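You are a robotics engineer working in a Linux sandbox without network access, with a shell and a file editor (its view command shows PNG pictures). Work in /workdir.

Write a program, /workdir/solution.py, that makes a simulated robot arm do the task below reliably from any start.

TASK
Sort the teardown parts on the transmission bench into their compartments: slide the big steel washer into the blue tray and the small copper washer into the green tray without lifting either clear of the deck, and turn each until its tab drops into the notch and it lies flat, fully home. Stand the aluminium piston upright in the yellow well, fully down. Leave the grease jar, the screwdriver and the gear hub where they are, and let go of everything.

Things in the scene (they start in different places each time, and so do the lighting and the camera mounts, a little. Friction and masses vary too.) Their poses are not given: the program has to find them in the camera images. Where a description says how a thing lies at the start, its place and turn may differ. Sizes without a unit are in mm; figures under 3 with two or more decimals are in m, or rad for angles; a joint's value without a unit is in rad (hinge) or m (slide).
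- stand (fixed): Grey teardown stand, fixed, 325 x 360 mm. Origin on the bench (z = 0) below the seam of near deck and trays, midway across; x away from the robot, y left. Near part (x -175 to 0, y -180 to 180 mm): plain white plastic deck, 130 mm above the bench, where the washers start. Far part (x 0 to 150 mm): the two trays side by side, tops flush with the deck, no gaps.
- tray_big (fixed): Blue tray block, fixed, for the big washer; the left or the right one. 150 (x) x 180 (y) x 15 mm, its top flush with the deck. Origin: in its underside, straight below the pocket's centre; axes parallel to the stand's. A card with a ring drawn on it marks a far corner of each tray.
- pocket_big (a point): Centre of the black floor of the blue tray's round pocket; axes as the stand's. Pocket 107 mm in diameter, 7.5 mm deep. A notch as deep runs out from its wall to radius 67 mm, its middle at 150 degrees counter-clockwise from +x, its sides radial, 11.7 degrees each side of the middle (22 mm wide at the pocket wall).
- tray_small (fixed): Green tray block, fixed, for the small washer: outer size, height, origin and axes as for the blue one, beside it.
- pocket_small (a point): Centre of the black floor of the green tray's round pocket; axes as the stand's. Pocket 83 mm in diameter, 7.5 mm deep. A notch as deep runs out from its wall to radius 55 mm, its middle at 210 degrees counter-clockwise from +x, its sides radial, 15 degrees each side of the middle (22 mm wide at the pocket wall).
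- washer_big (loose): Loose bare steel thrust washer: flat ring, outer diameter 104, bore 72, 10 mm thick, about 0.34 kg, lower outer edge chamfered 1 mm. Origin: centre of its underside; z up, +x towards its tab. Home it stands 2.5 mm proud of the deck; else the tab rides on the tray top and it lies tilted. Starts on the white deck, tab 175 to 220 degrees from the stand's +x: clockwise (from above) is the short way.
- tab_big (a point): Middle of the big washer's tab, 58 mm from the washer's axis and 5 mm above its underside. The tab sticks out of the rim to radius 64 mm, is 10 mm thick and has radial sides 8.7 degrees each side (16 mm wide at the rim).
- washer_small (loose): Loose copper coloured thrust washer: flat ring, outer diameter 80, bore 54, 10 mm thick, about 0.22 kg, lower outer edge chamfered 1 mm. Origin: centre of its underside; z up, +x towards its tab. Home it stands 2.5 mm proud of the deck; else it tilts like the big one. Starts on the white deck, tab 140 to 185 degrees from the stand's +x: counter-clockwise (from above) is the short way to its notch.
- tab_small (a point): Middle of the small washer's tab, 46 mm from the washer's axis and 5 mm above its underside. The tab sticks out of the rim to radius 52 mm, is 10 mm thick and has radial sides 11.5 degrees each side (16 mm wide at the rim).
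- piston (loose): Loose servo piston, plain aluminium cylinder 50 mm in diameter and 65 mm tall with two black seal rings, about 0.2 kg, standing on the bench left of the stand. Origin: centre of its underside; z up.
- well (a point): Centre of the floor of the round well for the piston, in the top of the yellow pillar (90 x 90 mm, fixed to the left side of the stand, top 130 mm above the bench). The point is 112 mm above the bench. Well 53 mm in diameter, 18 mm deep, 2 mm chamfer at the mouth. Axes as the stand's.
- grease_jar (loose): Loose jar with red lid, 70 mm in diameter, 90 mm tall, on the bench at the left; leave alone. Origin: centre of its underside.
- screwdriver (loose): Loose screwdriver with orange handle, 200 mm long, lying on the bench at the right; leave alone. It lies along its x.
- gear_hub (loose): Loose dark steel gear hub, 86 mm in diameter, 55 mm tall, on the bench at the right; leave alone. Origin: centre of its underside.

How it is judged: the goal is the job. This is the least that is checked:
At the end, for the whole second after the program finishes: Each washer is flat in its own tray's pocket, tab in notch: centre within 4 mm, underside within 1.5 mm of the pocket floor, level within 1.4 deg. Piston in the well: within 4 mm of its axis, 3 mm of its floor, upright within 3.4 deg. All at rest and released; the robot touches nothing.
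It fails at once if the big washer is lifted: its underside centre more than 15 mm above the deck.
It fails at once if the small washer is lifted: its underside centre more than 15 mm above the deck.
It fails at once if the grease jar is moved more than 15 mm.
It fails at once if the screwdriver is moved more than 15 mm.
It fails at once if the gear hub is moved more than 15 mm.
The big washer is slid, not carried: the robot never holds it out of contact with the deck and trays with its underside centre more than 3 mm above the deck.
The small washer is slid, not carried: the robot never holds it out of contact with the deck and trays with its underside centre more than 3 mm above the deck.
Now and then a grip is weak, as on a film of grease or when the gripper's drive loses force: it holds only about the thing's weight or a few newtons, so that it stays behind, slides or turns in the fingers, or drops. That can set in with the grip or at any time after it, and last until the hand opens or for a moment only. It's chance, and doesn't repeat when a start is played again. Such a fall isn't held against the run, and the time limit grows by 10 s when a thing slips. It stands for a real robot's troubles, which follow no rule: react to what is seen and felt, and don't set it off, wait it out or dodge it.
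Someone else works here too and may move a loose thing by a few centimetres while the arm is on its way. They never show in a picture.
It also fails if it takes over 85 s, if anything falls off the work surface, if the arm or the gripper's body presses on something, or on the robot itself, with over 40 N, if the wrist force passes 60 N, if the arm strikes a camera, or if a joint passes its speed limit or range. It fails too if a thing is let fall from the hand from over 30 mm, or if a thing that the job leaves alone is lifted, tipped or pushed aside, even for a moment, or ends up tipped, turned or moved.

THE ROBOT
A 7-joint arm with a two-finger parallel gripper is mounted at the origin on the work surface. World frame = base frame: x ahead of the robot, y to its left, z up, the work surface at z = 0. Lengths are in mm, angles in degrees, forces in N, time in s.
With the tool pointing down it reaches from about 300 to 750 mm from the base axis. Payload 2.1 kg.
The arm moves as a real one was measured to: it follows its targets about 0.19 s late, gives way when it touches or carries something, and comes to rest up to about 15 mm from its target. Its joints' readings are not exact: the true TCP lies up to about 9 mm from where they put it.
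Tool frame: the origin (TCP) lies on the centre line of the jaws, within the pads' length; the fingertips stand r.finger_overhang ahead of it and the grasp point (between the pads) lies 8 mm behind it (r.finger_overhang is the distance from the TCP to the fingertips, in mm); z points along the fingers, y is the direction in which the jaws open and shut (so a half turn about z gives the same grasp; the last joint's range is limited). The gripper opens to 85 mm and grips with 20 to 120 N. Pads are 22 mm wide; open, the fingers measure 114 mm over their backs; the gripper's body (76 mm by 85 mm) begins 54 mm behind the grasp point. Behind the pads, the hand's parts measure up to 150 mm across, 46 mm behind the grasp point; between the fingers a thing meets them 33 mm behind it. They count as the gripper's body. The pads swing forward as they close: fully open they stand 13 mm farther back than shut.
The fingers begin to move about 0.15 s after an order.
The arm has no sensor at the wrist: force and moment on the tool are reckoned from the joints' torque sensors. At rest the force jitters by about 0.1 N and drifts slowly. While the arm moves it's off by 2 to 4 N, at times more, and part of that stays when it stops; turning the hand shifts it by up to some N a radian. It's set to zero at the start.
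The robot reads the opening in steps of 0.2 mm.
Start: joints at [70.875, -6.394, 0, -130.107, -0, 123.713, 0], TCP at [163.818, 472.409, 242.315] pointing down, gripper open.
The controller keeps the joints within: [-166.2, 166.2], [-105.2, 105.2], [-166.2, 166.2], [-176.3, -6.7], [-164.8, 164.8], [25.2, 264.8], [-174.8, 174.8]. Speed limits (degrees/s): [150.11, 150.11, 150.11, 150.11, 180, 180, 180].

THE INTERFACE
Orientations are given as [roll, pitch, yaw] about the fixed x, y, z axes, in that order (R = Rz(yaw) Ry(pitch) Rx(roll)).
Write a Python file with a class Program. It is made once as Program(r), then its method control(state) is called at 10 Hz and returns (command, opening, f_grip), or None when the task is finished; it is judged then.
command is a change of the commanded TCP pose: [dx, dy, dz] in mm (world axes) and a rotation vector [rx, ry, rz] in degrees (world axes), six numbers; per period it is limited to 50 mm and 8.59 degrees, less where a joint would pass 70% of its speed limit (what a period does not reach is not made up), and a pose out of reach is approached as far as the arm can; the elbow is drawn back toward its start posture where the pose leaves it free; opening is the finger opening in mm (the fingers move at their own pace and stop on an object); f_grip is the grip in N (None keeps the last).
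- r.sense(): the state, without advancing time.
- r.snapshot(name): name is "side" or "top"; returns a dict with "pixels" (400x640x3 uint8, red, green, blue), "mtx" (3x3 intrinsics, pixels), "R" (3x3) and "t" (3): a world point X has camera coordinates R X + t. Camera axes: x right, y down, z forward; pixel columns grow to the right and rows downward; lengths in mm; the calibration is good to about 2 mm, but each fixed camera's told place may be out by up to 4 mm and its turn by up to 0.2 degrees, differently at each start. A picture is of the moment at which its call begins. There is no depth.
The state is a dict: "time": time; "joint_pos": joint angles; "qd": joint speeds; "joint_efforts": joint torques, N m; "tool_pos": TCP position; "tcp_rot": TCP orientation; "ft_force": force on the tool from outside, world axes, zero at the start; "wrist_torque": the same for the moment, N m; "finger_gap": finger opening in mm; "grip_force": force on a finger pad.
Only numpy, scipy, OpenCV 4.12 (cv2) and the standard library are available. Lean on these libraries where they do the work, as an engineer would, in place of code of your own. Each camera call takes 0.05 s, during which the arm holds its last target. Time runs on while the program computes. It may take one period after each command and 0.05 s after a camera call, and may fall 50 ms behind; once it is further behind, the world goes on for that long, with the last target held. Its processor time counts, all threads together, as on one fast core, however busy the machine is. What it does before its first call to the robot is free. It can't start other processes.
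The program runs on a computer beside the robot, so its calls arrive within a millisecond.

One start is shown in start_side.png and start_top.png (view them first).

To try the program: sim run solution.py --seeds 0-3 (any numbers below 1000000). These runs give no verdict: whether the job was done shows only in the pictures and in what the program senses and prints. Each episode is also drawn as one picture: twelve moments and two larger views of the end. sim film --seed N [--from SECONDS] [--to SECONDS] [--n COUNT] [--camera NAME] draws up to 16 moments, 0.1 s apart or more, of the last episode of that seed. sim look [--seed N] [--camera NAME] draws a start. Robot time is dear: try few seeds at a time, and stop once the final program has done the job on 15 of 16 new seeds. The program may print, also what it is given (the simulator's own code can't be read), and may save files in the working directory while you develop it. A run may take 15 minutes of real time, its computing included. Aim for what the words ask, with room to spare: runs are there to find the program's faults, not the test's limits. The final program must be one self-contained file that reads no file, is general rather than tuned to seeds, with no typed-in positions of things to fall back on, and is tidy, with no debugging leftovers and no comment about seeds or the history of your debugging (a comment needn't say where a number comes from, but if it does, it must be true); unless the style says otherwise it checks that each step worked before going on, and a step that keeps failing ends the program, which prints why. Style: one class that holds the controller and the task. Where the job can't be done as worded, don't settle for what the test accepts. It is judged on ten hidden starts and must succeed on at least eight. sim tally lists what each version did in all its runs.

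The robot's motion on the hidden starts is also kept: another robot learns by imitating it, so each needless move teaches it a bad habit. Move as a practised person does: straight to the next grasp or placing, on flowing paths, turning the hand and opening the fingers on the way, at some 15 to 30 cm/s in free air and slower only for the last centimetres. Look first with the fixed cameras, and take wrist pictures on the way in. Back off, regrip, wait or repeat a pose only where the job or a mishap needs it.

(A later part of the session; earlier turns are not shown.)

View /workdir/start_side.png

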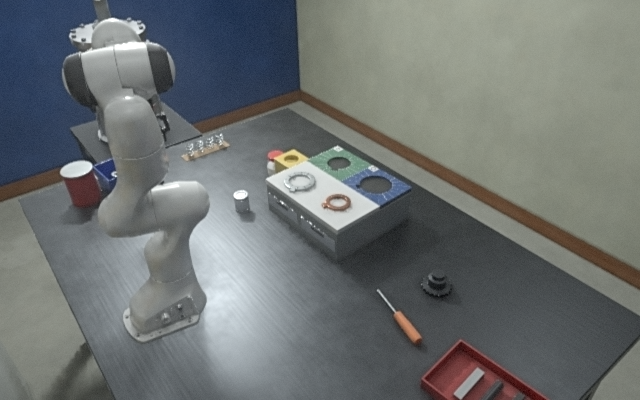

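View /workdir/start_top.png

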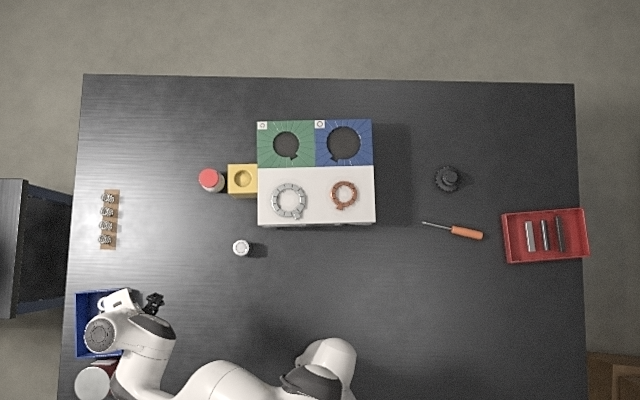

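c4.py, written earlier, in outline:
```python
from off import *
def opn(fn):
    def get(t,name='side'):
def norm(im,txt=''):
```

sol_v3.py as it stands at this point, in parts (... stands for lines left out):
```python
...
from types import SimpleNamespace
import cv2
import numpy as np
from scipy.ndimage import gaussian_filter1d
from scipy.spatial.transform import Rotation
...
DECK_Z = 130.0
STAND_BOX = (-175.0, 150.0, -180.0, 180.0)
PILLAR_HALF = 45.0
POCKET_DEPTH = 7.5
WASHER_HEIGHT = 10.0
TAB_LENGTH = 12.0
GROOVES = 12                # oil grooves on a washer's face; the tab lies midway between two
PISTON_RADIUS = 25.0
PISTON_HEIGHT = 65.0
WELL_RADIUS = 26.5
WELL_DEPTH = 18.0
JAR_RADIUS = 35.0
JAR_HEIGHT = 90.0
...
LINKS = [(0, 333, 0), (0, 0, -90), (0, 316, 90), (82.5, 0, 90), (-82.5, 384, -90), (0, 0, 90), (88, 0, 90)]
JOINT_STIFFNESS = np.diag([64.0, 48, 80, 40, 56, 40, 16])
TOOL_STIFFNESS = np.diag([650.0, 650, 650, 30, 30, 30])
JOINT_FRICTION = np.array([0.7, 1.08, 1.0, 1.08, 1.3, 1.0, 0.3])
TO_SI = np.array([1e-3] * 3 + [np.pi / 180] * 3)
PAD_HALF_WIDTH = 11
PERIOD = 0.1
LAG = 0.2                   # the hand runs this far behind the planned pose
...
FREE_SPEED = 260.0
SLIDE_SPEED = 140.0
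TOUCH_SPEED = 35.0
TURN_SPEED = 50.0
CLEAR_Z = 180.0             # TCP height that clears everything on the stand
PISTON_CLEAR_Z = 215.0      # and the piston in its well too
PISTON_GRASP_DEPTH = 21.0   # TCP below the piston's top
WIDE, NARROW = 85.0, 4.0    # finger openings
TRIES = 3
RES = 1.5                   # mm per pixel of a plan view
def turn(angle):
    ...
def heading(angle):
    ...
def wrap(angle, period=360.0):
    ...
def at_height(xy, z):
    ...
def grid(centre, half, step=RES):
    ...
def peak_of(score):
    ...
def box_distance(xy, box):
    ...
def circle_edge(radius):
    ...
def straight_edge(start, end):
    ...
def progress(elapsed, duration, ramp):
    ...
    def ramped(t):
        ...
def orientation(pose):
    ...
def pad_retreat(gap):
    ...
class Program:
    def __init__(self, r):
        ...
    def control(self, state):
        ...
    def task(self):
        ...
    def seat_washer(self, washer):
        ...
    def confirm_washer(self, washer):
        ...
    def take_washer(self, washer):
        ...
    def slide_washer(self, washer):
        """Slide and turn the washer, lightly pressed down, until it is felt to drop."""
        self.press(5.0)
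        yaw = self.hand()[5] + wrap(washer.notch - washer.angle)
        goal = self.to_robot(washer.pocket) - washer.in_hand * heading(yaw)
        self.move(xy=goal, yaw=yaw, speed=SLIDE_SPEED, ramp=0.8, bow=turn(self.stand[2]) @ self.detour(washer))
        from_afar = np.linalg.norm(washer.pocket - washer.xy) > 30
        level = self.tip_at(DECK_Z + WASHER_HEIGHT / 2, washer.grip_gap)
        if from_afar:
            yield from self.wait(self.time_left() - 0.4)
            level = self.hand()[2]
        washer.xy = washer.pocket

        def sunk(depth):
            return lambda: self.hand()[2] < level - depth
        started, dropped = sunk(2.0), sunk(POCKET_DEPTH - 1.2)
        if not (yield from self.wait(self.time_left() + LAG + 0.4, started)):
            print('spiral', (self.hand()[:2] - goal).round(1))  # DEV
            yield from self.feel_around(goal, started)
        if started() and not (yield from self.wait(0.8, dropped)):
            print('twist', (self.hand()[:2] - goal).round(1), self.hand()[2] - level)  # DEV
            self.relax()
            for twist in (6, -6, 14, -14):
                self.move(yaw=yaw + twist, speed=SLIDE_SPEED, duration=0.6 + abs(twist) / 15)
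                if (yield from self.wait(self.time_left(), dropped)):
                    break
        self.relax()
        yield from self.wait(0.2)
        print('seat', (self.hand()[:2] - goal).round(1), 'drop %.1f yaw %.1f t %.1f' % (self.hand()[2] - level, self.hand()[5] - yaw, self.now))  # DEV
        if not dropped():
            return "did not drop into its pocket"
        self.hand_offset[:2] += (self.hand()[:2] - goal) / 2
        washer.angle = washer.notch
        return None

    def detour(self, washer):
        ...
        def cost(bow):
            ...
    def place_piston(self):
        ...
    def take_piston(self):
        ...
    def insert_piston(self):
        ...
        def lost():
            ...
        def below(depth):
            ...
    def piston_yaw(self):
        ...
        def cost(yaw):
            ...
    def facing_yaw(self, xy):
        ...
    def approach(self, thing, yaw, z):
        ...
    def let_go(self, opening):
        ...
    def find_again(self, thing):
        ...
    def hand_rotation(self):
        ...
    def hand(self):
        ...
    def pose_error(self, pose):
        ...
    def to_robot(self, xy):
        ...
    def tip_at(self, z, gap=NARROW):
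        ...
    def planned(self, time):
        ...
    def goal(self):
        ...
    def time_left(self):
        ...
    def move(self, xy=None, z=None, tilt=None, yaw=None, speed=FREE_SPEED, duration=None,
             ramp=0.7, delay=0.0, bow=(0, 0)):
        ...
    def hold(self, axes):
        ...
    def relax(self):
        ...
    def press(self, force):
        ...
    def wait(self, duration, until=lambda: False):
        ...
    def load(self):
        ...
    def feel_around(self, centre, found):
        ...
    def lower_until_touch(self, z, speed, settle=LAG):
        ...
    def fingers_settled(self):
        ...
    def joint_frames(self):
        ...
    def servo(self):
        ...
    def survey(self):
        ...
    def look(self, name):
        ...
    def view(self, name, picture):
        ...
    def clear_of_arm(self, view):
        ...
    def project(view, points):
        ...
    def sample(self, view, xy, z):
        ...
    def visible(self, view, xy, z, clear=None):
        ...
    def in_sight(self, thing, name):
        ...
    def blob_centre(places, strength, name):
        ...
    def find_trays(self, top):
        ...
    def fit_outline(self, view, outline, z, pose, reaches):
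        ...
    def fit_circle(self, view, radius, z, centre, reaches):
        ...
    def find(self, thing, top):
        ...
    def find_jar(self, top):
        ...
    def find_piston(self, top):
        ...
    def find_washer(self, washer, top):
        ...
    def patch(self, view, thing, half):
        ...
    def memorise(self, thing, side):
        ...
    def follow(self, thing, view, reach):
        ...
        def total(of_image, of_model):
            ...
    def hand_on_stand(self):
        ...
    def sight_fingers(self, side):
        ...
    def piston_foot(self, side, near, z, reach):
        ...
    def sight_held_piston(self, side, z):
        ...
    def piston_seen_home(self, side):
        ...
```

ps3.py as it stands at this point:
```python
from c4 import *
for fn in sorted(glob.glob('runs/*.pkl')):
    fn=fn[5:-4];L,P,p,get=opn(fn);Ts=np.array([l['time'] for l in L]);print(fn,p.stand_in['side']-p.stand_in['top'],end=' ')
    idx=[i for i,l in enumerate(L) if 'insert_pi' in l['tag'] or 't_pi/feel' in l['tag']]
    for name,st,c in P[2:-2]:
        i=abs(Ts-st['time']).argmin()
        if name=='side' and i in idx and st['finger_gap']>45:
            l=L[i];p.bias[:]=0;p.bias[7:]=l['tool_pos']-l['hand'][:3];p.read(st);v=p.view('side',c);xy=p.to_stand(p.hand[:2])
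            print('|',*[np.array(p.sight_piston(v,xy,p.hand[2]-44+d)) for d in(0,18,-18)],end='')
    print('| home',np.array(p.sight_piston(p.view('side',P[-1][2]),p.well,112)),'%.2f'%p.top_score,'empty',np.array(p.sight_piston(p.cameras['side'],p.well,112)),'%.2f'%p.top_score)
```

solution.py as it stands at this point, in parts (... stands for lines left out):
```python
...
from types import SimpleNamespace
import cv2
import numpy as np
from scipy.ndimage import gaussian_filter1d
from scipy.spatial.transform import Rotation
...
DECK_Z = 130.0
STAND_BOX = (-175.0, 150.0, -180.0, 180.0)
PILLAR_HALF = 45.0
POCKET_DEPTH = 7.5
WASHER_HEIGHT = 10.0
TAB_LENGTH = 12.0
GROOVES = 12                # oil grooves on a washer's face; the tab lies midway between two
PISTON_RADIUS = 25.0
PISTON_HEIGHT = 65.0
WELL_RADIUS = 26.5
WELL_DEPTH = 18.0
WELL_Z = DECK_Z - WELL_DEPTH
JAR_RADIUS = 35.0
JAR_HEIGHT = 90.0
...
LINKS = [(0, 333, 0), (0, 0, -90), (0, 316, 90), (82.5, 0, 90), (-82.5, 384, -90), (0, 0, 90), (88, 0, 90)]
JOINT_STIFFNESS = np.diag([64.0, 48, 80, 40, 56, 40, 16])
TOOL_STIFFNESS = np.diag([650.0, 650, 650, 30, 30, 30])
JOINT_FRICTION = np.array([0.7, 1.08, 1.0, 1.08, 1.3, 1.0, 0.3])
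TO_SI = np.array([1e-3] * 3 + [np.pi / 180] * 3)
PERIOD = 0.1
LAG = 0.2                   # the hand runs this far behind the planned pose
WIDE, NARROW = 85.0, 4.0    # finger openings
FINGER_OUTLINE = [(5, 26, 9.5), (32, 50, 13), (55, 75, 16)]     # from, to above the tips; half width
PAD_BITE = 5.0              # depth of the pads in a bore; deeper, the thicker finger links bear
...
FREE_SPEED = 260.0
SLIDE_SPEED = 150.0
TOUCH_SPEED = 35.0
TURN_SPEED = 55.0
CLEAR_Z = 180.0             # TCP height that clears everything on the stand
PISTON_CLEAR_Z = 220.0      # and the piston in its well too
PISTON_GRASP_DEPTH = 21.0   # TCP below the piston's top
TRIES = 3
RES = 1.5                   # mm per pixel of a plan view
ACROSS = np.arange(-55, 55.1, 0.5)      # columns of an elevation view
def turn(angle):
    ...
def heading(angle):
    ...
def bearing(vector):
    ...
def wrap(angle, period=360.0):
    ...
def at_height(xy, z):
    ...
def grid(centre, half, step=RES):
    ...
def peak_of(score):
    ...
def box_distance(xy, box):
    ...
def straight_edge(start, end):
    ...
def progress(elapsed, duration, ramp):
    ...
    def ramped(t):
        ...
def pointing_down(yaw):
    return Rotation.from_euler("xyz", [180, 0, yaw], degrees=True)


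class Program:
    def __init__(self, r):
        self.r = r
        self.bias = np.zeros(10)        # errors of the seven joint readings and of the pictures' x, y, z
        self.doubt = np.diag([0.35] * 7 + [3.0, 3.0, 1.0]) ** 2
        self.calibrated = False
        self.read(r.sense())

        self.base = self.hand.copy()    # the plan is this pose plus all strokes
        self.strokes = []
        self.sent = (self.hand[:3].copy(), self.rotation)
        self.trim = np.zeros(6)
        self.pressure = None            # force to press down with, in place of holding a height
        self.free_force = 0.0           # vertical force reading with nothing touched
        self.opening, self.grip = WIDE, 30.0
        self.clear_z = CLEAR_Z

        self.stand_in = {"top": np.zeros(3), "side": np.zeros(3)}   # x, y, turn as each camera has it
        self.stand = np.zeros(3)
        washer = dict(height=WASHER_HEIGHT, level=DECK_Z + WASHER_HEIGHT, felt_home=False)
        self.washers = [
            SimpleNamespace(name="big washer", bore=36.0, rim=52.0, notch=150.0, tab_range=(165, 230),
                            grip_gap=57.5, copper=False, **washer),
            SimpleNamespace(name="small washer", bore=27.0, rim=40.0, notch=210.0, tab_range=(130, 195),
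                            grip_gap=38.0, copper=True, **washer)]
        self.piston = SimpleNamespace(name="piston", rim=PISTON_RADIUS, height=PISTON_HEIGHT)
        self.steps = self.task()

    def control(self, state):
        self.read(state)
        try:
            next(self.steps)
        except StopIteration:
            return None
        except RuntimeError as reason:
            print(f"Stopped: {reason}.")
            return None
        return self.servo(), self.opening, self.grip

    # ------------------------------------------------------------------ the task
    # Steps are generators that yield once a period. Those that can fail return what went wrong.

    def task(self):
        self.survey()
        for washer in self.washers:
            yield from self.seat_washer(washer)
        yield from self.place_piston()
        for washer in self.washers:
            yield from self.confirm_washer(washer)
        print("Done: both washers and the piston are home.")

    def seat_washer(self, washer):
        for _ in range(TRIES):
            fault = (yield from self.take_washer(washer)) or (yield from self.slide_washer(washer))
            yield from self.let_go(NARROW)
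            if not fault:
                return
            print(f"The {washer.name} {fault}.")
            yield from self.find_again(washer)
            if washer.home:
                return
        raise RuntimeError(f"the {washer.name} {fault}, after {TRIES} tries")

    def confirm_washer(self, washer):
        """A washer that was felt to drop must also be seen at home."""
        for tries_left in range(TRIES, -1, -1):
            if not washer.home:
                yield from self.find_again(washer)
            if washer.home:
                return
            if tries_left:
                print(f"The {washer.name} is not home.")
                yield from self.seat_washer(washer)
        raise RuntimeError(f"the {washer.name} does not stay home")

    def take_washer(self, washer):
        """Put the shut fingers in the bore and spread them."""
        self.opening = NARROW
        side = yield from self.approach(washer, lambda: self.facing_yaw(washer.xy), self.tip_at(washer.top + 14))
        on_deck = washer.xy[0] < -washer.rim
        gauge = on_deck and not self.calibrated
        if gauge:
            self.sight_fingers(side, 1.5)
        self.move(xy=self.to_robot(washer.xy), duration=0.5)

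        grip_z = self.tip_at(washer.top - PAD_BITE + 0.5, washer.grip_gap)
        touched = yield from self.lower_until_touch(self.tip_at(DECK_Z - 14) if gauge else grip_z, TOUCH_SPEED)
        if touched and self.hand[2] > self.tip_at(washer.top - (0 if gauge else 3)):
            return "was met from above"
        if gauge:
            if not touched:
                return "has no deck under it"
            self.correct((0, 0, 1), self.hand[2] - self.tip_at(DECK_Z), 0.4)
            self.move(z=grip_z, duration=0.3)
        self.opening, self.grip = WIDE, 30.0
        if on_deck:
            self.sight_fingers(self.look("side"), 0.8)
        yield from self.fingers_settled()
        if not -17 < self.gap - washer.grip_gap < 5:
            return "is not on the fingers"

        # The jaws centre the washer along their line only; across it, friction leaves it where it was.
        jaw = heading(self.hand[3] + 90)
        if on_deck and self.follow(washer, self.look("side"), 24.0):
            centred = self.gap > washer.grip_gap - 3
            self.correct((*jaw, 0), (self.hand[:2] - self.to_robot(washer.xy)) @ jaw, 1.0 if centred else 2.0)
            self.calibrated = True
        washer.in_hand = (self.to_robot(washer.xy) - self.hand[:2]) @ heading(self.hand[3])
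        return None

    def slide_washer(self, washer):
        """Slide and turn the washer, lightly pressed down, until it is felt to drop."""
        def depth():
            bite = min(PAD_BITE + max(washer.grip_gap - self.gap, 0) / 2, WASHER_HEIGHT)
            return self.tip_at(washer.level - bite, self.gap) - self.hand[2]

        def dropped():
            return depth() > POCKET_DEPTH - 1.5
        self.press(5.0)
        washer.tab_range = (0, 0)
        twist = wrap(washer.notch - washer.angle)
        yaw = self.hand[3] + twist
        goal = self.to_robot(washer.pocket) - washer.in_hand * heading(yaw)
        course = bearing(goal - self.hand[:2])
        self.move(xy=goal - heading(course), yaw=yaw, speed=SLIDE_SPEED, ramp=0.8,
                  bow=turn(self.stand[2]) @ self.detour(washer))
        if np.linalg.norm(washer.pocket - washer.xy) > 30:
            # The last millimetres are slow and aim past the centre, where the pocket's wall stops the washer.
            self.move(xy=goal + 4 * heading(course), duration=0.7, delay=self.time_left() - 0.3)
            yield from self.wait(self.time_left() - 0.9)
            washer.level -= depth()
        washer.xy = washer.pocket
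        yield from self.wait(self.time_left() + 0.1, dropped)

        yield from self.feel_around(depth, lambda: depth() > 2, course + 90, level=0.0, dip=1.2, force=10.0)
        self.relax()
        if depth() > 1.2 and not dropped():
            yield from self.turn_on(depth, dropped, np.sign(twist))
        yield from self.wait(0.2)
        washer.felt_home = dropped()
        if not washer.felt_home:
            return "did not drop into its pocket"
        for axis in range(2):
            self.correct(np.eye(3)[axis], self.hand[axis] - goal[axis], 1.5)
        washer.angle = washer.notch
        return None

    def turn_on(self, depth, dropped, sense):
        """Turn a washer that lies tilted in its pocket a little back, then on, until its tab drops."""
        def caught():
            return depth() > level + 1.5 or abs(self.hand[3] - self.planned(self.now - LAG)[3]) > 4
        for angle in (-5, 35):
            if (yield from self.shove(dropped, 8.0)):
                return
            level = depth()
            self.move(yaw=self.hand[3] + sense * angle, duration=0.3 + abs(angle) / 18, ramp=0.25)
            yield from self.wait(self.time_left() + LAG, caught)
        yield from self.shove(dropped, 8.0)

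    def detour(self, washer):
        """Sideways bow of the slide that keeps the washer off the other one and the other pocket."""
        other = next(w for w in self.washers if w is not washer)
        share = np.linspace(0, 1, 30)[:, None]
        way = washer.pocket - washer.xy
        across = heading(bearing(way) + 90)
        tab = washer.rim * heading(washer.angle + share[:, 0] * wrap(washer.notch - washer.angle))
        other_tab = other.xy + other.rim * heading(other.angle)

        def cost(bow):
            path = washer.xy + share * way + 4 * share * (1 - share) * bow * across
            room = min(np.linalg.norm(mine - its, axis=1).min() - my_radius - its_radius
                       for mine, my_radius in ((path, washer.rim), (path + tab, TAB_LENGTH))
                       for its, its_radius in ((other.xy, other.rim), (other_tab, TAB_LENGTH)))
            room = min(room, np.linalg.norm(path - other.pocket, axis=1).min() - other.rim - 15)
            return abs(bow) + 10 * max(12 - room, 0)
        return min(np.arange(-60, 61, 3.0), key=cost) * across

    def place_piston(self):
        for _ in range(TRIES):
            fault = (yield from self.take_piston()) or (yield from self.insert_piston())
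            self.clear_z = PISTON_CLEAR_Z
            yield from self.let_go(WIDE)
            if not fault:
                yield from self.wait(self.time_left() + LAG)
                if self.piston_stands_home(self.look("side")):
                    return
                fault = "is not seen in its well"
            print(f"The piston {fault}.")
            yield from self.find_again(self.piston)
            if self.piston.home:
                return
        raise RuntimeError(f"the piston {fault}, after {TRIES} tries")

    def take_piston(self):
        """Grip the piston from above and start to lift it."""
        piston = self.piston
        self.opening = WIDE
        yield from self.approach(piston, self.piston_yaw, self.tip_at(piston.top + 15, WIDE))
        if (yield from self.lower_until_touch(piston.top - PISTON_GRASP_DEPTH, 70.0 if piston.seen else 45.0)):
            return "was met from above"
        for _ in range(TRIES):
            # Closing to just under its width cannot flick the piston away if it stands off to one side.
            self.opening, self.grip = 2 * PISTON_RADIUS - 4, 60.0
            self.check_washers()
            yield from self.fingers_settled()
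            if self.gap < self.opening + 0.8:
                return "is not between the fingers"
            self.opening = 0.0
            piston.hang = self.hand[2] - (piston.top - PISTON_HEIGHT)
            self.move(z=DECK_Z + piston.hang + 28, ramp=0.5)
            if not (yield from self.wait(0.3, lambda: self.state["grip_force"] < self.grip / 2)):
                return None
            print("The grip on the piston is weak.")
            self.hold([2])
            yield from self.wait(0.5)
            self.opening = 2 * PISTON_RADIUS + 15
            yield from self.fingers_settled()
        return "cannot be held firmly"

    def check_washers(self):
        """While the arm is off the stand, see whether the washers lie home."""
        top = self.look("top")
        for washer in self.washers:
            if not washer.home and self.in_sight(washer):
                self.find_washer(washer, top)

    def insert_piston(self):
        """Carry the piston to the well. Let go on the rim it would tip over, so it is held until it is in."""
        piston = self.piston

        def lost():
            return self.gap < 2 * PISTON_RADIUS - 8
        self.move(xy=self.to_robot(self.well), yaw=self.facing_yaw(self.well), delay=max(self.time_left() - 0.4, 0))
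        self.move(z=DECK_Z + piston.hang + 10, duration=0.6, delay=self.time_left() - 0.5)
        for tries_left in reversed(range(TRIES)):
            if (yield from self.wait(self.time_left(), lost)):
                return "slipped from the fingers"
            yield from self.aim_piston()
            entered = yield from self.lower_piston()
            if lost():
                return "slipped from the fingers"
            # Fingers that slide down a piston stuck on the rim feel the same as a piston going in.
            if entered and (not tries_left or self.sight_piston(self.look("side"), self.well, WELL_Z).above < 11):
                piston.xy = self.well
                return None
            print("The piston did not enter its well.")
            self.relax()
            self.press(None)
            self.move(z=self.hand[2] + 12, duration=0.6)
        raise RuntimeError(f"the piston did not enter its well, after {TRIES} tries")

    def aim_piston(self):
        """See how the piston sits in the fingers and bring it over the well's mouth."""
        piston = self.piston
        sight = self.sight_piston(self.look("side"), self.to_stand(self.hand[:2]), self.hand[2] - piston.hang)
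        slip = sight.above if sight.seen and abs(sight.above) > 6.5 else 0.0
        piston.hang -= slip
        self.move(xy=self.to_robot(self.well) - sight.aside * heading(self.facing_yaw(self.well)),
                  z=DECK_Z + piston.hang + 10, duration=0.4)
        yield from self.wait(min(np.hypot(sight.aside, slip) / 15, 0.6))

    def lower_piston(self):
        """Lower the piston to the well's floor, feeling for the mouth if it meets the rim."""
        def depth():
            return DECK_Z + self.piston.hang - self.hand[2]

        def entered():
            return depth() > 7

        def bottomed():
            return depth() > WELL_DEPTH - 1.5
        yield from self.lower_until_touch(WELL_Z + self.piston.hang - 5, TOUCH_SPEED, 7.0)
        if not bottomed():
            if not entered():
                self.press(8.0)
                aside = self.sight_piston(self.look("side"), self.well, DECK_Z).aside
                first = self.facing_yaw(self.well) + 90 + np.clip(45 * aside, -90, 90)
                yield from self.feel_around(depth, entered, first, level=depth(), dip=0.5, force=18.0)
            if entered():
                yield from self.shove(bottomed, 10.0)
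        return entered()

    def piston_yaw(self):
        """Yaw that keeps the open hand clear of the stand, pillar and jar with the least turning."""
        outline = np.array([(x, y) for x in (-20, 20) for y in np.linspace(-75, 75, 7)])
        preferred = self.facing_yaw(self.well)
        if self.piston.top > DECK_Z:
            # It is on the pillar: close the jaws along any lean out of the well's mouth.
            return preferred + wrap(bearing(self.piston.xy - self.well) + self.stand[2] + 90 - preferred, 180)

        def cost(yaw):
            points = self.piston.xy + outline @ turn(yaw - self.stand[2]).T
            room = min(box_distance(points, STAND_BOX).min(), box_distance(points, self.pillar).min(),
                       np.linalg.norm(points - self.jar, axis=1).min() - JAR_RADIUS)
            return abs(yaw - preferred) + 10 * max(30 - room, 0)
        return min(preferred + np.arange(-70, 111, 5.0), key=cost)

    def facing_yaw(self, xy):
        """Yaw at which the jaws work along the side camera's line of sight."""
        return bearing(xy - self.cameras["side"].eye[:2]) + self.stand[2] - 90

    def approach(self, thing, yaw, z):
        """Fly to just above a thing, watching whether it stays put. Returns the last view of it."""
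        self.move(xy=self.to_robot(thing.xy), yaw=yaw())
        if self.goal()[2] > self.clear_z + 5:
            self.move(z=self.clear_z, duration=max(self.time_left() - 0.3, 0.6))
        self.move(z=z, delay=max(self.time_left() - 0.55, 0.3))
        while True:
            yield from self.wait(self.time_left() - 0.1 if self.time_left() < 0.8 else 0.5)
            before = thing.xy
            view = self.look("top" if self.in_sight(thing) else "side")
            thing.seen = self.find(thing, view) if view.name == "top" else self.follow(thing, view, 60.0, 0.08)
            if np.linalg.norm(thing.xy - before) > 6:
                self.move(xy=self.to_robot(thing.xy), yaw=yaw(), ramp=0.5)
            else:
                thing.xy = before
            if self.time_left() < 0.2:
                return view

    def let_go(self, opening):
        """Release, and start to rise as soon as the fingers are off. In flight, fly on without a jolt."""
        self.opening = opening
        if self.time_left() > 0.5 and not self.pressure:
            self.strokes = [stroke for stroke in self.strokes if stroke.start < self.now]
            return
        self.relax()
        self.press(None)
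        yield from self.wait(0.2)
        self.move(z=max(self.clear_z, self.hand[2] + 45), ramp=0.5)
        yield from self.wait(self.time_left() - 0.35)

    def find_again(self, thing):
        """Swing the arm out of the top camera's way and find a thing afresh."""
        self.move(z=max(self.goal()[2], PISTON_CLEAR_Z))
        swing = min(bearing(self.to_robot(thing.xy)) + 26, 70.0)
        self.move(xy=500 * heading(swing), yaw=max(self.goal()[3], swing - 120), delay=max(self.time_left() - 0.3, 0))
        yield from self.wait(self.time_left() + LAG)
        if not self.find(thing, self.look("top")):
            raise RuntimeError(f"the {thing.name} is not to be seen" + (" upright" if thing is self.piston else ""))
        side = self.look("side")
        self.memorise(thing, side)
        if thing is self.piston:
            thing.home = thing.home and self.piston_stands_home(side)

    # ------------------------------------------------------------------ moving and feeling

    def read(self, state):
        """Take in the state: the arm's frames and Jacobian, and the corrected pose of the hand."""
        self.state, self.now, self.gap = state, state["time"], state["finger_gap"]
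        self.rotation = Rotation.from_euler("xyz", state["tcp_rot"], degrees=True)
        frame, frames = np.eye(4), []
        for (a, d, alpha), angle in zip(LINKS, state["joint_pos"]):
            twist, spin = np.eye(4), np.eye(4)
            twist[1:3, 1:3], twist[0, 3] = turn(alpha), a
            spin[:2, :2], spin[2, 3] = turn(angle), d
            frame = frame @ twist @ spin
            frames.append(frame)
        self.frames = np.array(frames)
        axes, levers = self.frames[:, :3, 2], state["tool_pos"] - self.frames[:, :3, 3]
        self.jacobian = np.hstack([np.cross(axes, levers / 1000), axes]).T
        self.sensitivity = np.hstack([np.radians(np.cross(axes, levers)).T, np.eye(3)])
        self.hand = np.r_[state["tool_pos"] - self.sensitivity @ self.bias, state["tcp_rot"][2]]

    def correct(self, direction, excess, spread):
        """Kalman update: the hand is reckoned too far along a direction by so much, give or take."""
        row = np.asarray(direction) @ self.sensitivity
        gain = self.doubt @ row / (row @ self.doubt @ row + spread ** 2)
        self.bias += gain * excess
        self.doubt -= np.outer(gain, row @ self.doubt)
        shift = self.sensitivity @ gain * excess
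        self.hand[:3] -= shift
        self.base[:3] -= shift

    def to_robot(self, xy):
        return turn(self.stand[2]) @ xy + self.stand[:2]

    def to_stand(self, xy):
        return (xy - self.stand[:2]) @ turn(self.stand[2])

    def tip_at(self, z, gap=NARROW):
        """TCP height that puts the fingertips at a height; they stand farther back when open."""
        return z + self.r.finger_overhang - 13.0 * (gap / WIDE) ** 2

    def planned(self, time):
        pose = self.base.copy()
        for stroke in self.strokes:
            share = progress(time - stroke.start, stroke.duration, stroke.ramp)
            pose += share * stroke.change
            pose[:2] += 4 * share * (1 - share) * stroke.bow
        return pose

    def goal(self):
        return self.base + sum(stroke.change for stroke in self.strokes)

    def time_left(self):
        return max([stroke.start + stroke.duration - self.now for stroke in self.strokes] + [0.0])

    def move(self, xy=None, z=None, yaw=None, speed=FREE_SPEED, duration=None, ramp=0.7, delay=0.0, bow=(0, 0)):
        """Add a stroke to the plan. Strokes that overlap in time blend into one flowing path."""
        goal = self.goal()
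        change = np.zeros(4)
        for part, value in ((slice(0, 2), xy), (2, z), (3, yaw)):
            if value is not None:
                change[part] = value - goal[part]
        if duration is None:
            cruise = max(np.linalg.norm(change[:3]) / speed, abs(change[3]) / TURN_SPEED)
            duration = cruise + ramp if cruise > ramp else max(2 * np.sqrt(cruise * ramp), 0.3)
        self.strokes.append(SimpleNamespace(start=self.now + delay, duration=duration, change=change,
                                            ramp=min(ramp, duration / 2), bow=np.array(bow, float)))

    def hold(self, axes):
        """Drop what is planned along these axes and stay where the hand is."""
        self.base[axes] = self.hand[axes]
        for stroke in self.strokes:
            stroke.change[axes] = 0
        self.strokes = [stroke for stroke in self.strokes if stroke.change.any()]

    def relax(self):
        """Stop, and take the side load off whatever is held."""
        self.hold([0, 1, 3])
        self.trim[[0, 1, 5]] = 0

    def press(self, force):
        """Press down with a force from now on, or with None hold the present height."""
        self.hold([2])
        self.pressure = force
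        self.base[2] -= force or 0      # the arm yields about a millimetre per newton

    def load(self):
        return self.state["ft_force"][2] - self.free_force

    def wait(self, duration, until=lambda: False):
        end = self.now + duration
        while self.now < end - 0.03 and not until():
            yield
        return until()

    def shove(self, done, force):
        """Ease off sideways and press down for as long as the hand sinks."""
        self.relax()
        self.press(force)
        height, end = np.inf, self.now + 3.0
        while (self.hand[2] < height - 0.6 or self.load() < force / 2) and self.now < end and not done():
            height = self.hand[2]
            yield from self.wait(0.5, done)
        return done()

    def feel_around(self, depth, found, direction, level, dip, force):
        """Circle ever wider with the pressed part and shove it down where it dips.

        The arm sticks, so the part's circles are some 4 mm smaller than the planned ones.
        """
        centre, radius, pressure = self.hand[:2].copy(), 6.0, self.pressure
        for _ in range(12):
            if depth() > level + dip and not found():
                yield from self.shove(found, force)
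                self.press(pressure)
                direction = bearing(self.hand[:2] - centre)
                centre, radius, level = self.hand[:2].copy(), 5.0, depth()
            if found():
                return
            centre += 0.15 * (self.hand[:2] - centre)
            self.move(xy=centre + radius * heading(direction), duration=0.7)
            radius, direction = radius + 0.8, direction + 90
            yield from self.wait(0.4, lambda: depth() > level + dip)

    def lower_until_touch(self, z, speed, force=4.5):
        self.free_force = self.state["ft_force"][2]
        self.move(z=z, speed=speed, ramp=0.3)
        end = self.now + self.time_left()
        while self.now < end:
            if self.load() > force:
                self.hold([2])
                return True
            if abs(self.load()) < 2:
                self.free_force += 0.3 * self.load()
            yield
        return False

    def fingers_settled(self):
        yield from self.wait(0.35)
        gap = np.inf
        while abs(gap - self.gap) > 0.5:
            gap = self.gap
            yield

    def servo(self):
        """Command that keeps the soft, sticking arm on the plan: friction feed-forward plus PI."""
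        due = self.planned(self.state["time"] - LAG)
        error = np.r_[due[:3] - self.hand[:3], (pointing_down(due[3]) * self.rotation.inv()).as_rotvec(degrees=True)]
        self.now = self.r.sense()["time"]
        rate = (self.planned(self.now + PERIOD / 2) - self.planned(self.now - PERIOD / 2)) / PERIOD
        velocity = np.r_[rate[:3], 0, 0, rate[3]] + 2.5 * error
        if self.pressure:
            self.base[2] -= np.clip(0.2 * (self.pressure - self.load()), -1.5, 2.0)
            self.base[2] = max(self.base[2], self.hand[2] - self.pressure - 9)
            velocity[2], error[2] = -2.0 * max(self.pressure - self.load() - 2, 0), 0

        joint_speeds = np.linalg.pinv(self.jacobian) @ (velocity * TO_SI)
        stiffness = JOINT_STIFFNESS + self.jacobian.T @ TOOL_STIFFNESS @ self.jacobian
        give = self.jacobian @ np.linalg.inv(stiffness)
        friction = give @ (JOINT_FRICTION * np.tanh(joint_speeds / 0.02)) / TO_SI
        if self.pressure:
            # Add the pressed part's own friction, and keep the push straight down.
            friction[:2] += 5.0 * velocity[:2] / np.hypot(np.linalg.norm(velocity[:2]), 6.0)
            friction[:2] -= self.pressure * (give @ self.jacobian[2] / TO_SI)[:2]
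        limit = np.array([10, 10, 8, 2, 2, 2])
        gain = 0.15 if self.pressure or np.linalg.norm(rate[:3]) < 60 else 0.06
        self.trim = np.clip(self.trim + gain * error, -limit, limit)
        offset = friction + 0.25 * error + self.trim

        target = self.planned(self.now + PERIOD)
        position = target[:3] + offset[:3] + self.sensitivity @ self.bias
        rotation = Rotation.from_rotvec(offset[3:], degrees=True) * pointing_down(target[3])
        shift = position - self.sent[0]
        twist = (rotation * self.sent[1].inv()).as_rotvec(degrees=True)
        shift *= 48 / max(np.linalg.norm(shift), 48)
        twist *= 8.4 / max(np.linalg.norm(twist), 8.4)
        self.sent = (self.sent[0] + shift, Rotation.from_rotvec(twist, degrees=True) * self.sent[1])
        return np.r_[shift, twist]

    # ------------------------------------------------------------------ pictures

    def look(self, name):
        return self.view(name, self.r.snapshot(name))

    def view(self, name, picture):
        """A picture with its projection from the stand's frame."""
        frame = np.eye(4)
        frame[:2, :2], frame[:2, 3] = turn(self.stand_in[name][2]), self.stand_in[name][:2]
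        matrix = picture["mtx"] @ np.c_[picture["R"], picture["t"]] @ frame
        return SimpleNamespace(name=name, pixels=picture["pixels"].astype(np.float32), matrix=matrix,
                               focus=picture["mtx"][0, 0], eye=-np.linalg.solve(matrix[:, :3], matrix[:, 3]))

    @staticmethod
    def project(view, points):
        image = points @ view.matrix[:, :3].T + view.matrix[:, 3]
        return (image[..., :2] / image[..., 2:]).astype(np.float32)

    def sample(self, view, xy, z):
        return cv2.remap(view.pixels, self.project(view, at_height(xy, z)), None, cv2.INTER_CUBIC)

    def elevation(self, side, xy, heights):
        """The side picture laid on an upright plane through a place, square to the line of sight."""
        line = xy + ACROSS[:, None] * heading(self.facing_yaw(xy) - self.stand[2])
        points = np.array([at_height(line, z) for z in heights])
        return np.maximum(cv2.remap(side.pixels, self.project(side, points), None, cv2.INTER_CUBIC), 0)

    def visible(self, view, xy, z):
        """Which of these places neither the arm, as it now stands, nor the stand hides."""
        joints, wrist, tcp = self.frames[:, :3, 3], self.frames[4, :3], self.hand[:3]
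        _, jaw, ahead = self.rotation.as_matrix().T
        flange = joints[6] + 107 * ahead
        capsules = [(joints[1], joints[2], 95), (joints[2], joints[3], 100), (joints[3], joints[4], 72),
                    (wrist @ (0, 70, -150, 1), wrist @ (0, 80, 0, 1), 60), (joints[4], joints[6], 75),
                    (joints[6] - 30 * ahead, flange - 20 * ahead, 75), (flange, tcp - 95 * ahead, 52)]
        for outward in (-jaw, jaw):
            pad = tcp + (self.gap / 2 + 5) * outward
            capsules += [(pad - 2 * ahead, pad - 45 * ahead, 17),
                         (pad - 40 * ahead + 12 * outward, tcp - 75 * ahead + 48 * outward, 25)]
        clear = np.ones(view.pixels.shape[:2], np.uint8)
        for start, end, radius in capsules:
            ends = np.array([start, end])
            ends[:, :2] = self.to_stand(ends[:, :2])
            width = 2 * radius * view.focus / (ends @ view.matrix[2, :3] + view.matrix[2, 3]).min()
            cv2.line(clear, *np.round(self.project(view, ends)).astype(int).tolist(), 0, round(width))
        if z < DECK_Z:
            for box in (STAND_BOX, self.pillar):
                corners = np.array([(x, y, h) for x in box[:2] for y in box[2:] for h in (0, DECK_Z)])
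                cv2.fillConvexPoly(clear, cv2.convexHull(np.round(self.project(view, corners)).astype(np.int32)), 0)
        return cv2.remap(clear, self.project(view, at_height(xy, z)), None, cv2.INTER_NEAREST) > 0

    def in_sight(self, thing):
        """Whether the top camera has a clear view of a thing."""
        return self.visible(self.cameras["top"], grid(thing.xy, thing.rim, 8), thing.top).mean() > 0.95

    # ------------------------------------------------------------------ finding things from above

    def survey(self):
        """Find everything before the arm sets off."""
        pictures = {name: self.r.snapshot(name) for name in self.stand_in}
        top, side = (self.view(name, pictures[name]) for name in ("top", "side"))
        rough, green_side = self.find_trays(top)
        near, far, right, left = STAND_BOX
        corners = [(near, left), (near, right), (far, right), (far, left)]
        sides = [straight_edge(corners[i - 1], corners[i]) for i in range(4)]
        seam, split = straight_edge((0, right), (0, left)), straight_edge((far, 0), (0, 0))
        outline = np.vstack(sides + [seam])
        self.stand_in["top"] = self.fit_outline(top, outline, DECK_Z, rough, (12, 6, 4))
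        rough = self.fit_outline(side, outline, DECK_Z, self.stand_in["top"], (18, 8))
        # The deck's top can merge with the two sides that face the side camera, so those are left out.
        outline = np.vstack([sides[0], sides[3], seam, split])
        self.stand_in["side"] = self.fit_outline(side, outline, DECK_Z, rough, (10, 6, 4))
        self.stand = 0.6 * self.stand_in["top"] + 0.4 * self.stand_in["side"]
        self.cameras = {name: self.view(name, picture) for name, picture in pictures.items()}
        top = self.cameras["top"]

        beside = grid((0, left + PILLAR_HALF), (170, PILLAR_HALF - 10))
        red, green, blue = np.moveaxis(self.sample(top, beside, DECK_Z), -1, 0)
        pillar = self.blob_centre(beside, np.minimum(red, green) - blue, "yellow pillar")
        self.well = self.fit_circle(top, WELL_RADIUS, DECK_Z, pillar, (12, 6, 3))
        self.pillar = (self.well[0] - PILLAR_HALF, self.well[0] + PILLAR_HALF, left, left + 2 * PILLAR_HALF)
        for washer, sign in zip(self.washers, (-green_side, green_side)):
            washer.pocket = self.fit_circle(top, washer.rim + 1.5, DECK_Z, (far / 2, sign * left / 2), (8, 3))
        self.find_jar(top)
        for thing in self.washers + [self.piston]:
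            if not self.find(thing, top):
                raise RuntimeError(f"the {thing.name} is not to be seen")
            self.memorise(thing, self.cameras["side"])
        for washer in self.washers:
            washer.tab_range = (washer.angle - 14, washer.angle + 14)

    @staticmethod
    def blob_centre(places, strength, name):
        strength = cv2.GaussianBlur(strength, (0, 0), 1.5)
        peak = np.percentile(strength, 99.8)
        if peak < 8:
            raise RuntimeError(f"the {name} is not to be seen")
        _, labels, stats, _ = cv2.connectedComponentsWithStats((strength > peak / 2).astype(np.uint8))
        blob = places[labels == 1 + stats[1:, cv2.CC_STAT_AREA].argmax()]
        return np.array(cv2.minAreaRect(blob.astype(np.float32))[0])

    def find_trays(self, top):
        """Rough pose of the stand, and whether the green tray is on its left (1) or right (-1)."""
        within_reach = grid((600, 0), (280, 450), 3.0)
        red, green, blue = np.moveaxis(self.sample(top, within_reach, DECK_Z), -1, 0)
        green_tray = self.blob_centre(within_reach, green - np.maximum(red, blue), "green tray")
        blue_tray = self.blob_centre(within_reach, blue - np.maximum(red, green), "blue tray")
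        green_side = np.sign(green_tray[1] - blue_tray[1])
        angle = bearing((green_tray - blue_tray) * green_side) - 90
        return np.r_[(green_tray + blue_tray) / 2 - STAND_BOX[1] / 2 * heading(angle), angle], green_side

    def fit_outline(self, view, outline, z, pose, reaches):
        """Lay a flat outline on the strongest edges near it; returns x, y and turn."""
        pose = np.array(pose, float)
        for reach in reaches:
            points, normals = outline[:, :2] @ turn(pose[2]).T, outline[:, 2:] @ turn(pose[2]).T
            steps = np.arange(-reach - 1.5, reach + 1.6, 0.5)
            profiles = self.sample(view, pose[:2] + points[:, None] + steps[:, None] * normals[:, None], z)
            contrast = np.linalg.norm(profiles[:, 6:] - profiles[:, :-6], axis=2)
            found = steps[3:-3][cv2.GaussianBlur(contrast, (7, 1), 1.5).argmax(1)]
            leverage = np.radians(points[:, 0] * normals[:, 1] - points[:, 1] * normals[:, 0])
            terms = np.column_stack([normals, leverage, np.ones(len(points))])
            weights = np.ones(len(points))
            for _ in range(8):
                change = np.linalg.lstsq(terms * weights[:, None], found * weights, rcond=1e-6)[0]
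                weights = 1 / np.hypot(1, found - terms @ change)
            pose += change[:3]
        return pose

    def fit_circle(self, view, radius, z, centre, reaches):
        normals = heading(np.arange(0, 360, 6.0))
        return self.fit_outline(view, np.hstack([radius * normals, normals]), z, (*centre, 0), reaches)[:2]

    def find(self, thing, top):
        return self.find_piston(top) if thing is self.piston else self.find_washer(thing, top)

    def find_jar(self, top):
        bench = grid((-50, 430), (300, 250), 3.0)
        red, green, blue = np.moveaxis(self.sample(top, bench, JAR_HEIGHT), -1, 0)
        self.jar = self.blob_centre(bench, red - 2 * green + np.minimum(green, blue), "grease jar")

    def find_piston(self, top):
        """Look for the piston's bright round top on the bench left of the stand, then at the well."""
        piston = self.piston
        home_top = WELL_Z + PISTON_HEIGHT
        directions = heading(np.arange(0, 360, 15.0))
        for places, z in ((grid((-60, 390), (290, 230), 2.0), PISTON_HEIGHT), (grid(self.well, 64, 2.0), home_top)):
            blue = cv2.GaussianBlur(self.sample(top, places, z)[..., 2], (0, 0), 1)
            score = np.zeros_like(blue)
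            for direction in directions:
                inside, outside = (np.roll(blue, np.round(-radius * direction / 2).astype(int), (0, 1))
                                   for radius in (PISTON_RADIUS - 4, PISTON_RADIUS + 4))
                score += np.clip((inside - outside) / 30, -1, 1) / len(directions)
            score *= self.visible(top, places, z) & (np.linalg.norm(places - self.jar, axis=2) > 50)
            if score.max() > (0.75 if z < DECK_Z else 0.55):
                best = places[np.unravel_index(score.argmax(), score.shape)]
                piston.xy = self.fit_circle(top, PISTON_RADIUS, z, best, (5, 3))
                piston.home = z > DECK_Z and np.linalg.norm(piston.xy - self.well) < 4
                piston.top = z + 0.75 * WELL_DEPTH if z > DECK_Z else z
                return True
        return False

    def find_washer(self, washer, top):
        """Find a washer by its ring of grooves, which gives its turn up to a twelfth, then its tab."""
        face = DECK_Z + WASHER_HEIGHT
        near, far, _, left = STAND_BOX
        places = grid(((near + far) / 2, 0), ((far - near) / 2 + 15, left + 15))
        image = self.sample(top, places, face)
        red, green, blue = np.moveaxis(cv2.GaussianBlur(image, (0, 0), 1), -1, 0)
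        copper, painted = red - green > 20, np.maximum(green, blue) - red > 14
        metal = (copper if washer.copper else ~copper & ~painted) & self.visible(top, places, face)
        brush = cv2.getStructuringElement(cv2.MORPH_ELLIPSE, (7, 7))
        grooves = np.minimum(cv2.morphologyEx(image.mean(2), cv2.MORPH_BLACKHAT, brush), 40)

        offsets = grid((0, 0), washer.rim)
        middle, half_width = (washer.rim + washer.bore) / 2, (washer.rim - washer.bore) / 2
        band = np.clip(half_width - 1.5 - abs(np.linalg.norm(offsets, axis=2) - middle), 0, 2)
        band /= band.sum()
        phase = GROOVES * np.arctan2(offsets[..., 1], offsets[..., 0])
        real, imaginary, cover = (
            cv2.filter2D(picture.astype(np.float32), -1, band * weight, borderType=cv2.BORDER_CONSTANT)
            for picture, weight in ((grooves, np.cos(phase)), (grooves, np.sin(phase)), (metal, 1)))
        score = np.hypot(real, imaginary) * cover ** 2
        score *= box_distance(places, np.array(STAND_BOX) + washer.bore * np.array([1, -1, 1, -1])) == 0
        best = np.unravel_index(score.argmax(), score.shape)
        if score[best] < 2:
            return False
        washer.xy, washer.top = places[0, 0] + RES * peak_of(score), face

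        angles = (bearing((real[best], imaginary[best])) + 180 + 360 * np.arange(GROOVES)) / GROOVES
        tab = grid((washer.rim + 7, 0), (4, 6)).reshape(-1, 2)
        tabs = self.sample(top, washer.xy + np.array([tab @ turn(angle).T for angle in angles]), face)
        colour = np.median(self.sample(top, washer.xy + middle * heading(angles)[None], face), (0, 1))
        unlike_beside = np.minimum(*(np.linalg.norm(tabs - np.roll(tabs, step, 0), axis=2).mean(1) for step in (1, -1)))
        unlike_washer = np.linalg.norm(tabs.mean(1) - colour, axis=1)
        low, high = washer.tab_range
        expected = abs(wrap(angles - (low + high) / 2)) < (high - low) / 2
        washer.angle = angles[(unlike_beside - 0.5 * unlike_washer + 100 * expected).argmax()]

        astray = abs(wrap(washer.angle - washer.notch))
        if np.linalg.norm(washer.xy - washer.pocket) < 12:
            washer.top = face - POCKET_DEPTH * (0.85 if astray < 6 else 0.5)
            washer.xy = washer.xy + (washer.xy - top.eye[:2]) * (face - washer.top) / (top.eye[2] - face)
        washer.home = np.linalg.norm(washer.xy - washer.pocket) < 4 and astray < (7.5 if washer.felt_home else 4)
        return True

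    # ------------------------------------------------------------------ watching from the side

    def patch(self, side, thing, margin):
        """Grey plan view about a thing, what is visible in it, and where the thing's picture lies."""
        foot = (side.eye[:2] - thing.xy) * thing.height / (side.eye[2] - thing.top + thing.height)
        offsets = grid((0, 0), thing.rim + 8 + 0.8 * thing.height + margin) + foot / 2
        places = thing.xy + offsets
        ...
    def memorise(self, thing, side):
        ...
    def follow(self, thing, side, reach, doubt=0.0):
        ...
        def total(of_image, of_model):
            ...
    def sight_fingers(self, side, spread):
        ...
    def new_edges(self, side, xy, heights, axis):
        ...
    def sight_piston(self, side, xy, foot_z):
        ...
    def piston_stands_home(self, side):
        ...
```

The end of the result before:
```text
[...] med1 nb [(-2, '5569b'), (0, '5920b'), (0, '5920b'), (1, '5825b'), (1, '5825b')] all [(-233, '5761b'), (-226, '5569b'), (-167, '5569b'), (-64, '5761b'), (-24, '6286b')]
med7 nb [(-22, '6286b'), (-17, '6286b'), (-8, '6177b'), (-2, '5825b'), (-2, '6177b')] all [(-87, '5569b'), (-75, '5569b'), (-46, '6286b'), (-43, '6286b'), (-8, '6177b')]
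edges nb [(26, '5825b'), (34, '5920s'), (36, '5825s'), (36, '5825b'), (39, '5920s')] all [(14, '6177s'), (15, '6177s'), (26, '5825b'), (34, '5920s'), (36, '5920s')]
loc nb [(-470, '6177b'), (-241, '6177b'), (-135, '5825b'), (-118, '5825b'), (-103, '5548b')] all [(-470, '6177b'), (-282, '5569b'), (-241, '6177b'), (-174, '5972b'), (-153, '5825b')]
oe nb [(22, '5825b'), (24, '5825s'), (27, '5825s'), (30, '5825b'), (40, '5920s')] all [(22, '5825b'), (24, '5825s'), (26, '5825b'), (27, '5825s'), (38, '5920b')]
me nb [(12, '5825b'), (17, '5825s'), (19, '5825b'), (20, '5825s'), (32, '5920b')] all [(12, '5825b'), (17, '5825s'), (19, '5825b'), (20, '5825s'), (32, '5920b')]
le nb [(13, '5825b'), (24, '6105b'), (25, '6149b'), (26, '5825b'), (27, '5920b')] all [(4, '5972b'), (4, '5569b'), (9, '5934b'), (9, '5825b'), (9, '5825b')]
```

```bash
cd /workdir && python3 - <<'E'
s=open('sol_dev.py').read()
def rep(a,b):
    global s
    assert s.count(a)==1,a
    s=s.replace(a,b)
def between(a,b,new):
    global s
    i=s.index(a);j=s.index(b,i) if b else len(s);s=s[:i]+new+s[j:]
between("        angles = (bearing((real[best]","        astray = abs(",'''        angles = (bearing((real[best], imaginary[best])) + 180 + 360 * np.arange(GROOVES)) / GROOVES
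        washer.angle = self.find_tab(washer, top, angles)

''')
rep('''    # ------------------------------------------------------------------ watching from the side
''','''    def find_tab(self, washer, top, angles):
        """The angle at which the rim's outside has two radial edges, stands out, and is the washer's colour."""
        beyond_rim = grid((washer.rim + 7, 0), (4, 14), 1.0)
        patches = np.array([self.sample(top, washer.xy + beyond_rim @ turn(angle).T, washer.top) for angle in angles])
        slope = np.linalg.norm(gaussian_filter1d(patches, 1.2, axis=2, order=1), axis=3).mean(1)
        edged = np.minimum(slope[:, 2:10].max(1), slope[:, -10:-2].max(1))
        tabs = patches[:, :, 8:-8].reshape(GROOVES, -1, 3)
        stands_out = np.minimum(*(np.linalg.norm(tabs - np.roll(tabs, step, 0), axis=2).mean(1) for step in (1, -1)))
        ring = washer.xy + (washer.rim + washer.bore) / 2 * heading(angles)[None]
        off_colour = np.linalg.norm(tabs.mean(1) - np.median(self.sample(top, ring, washer.top), (0, 1)), axis=1)
        low, high = washer.tab_range
        expected = abs(wrap(angles - (low + high) / 2)) < (high - low) / 2
        washer.tabs = 5 * edged + stands_out - 0.5 * off_colour  # DEV
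        return angles[(5 * edged + stands_out - 0.5 * off_colour + 100 * expected).argmax()]

    # ------------------------------------------------------------------ watching from the side
''')
rep("(165, 230)","(171, 224)");rep("(130, 195)","(136, 189)")
rep("        if np.linalg.norm(washer.pocket - washer.xy) > 30:\n","        from_afar = np.linalg.norm(washer.pocket - washer.xy) > 30\n        if from_afar:\n")
rep('''            yield from self.turn_on(depth, dropped, np.sign(twist))
''','''            # A washer that slipped on the way is short of its turn; one just seen in its pocket is close.
            yield from self.turn_on(depth, dropped, np.sign(twist) * np.array((-5, 35) if from_afar else (-5, 9, -4)))
''')
rep("def turn_on(self, depth, dropped, sense):","def turn_on(self, depth, dropped, angles):")
rep('"""Turn a washer that lies tilted in its pocket a little back, then on, until its tab drops."""','"""Turn a washer that lies tilted in its pocket by these angles, one after another, until its tab drops."""')
rep("for angle in (-5, 35):","for angle in angles:");rep("self.hand[3] + sense * angle","self.hand[3] + angle")
open('sol_dev.py','w').write(s)
E
sed '/# DEV/d' sol_dev.py > solution.py; python3 -m pyflakes solution.py; awk 'length>120' solution.py
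cat > tv3.py <<'E'
from c4 import *
import sol_dev,off;off.S.Program=sol_dev.Program
A=[];B=[]
for fn in sorted(glob.glob('runs/*.pkl')):
    fn=fn[5:-4];L,P,p,get=opn(fn);a0=[w.angle for w in p.washers]
    for name,st,c in P:
        if name!='top':continue
        p.read(st);v=p.view('top',c)
        for w,a in zip(p.washers,a0):
            w.tab_range=(0,0)
            if st['time']>3 and p.to_stand(p.hand[:2])[1]<230:continue
            if not p.find_washer(w,v) or not p.in_sight(w):continue
            s=np.sort(w.tabs);m=round(100*(s[-1]-s[-2])/(s[-1]-np.median(s)))
            if w.xy[0]<0:A.append((m,fn,w.name[0],round(S.wrap(w.angle-a))))
            else:B.append((m,fn,w.name[0],round(S.wrap(w.angle-w.notch)),round(st['time'])))
print(len(A),sorted(A)[:6],[a for a in A if abs(a[3])>3]);print(len(B),sorted(B)[:6],[b for b in B if abs(b[3])>4])
E
python3 tv3.py
```

```text
237 [(6, '5934_-963', 'b', 120), (12, '6183_-484', 'b', 0), (15, '5825_-1005', 'b', 0), (17, '5934_-963', 'b', 0), (19, '5825_-1005', 'b', 0), (21, '5825_-1005', 'b', 0)] [(6, '5934_-963', 'b', 120)]
145 [(46, '5934_-963', 's', 3, 18), (71, '5825_-1005', 'b', -63, 16), (72, '5610_409', 's', 0, 17), (72, '5825_-1005', 'b', -63, 17), (74, '5548_602', 's', -4, 17), (78, '5825_-1005', 's', 3, 46)] [(91, '5687_-729', 'b', -22, 17), (92, '5687_-729', 'b', -22, 18), (93, '5792_-1093', 'b', 129, 17), (95, '5792_-1093', 'b', 129, 17), (93, '5792_-1093', 'b', 129, 18), (71, '5825_-1005', 'b', -63, 16), (72, '5825_-1005', 'b', -63, 17), (87, '5825_-1005', 'b', 5, 31)]
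```

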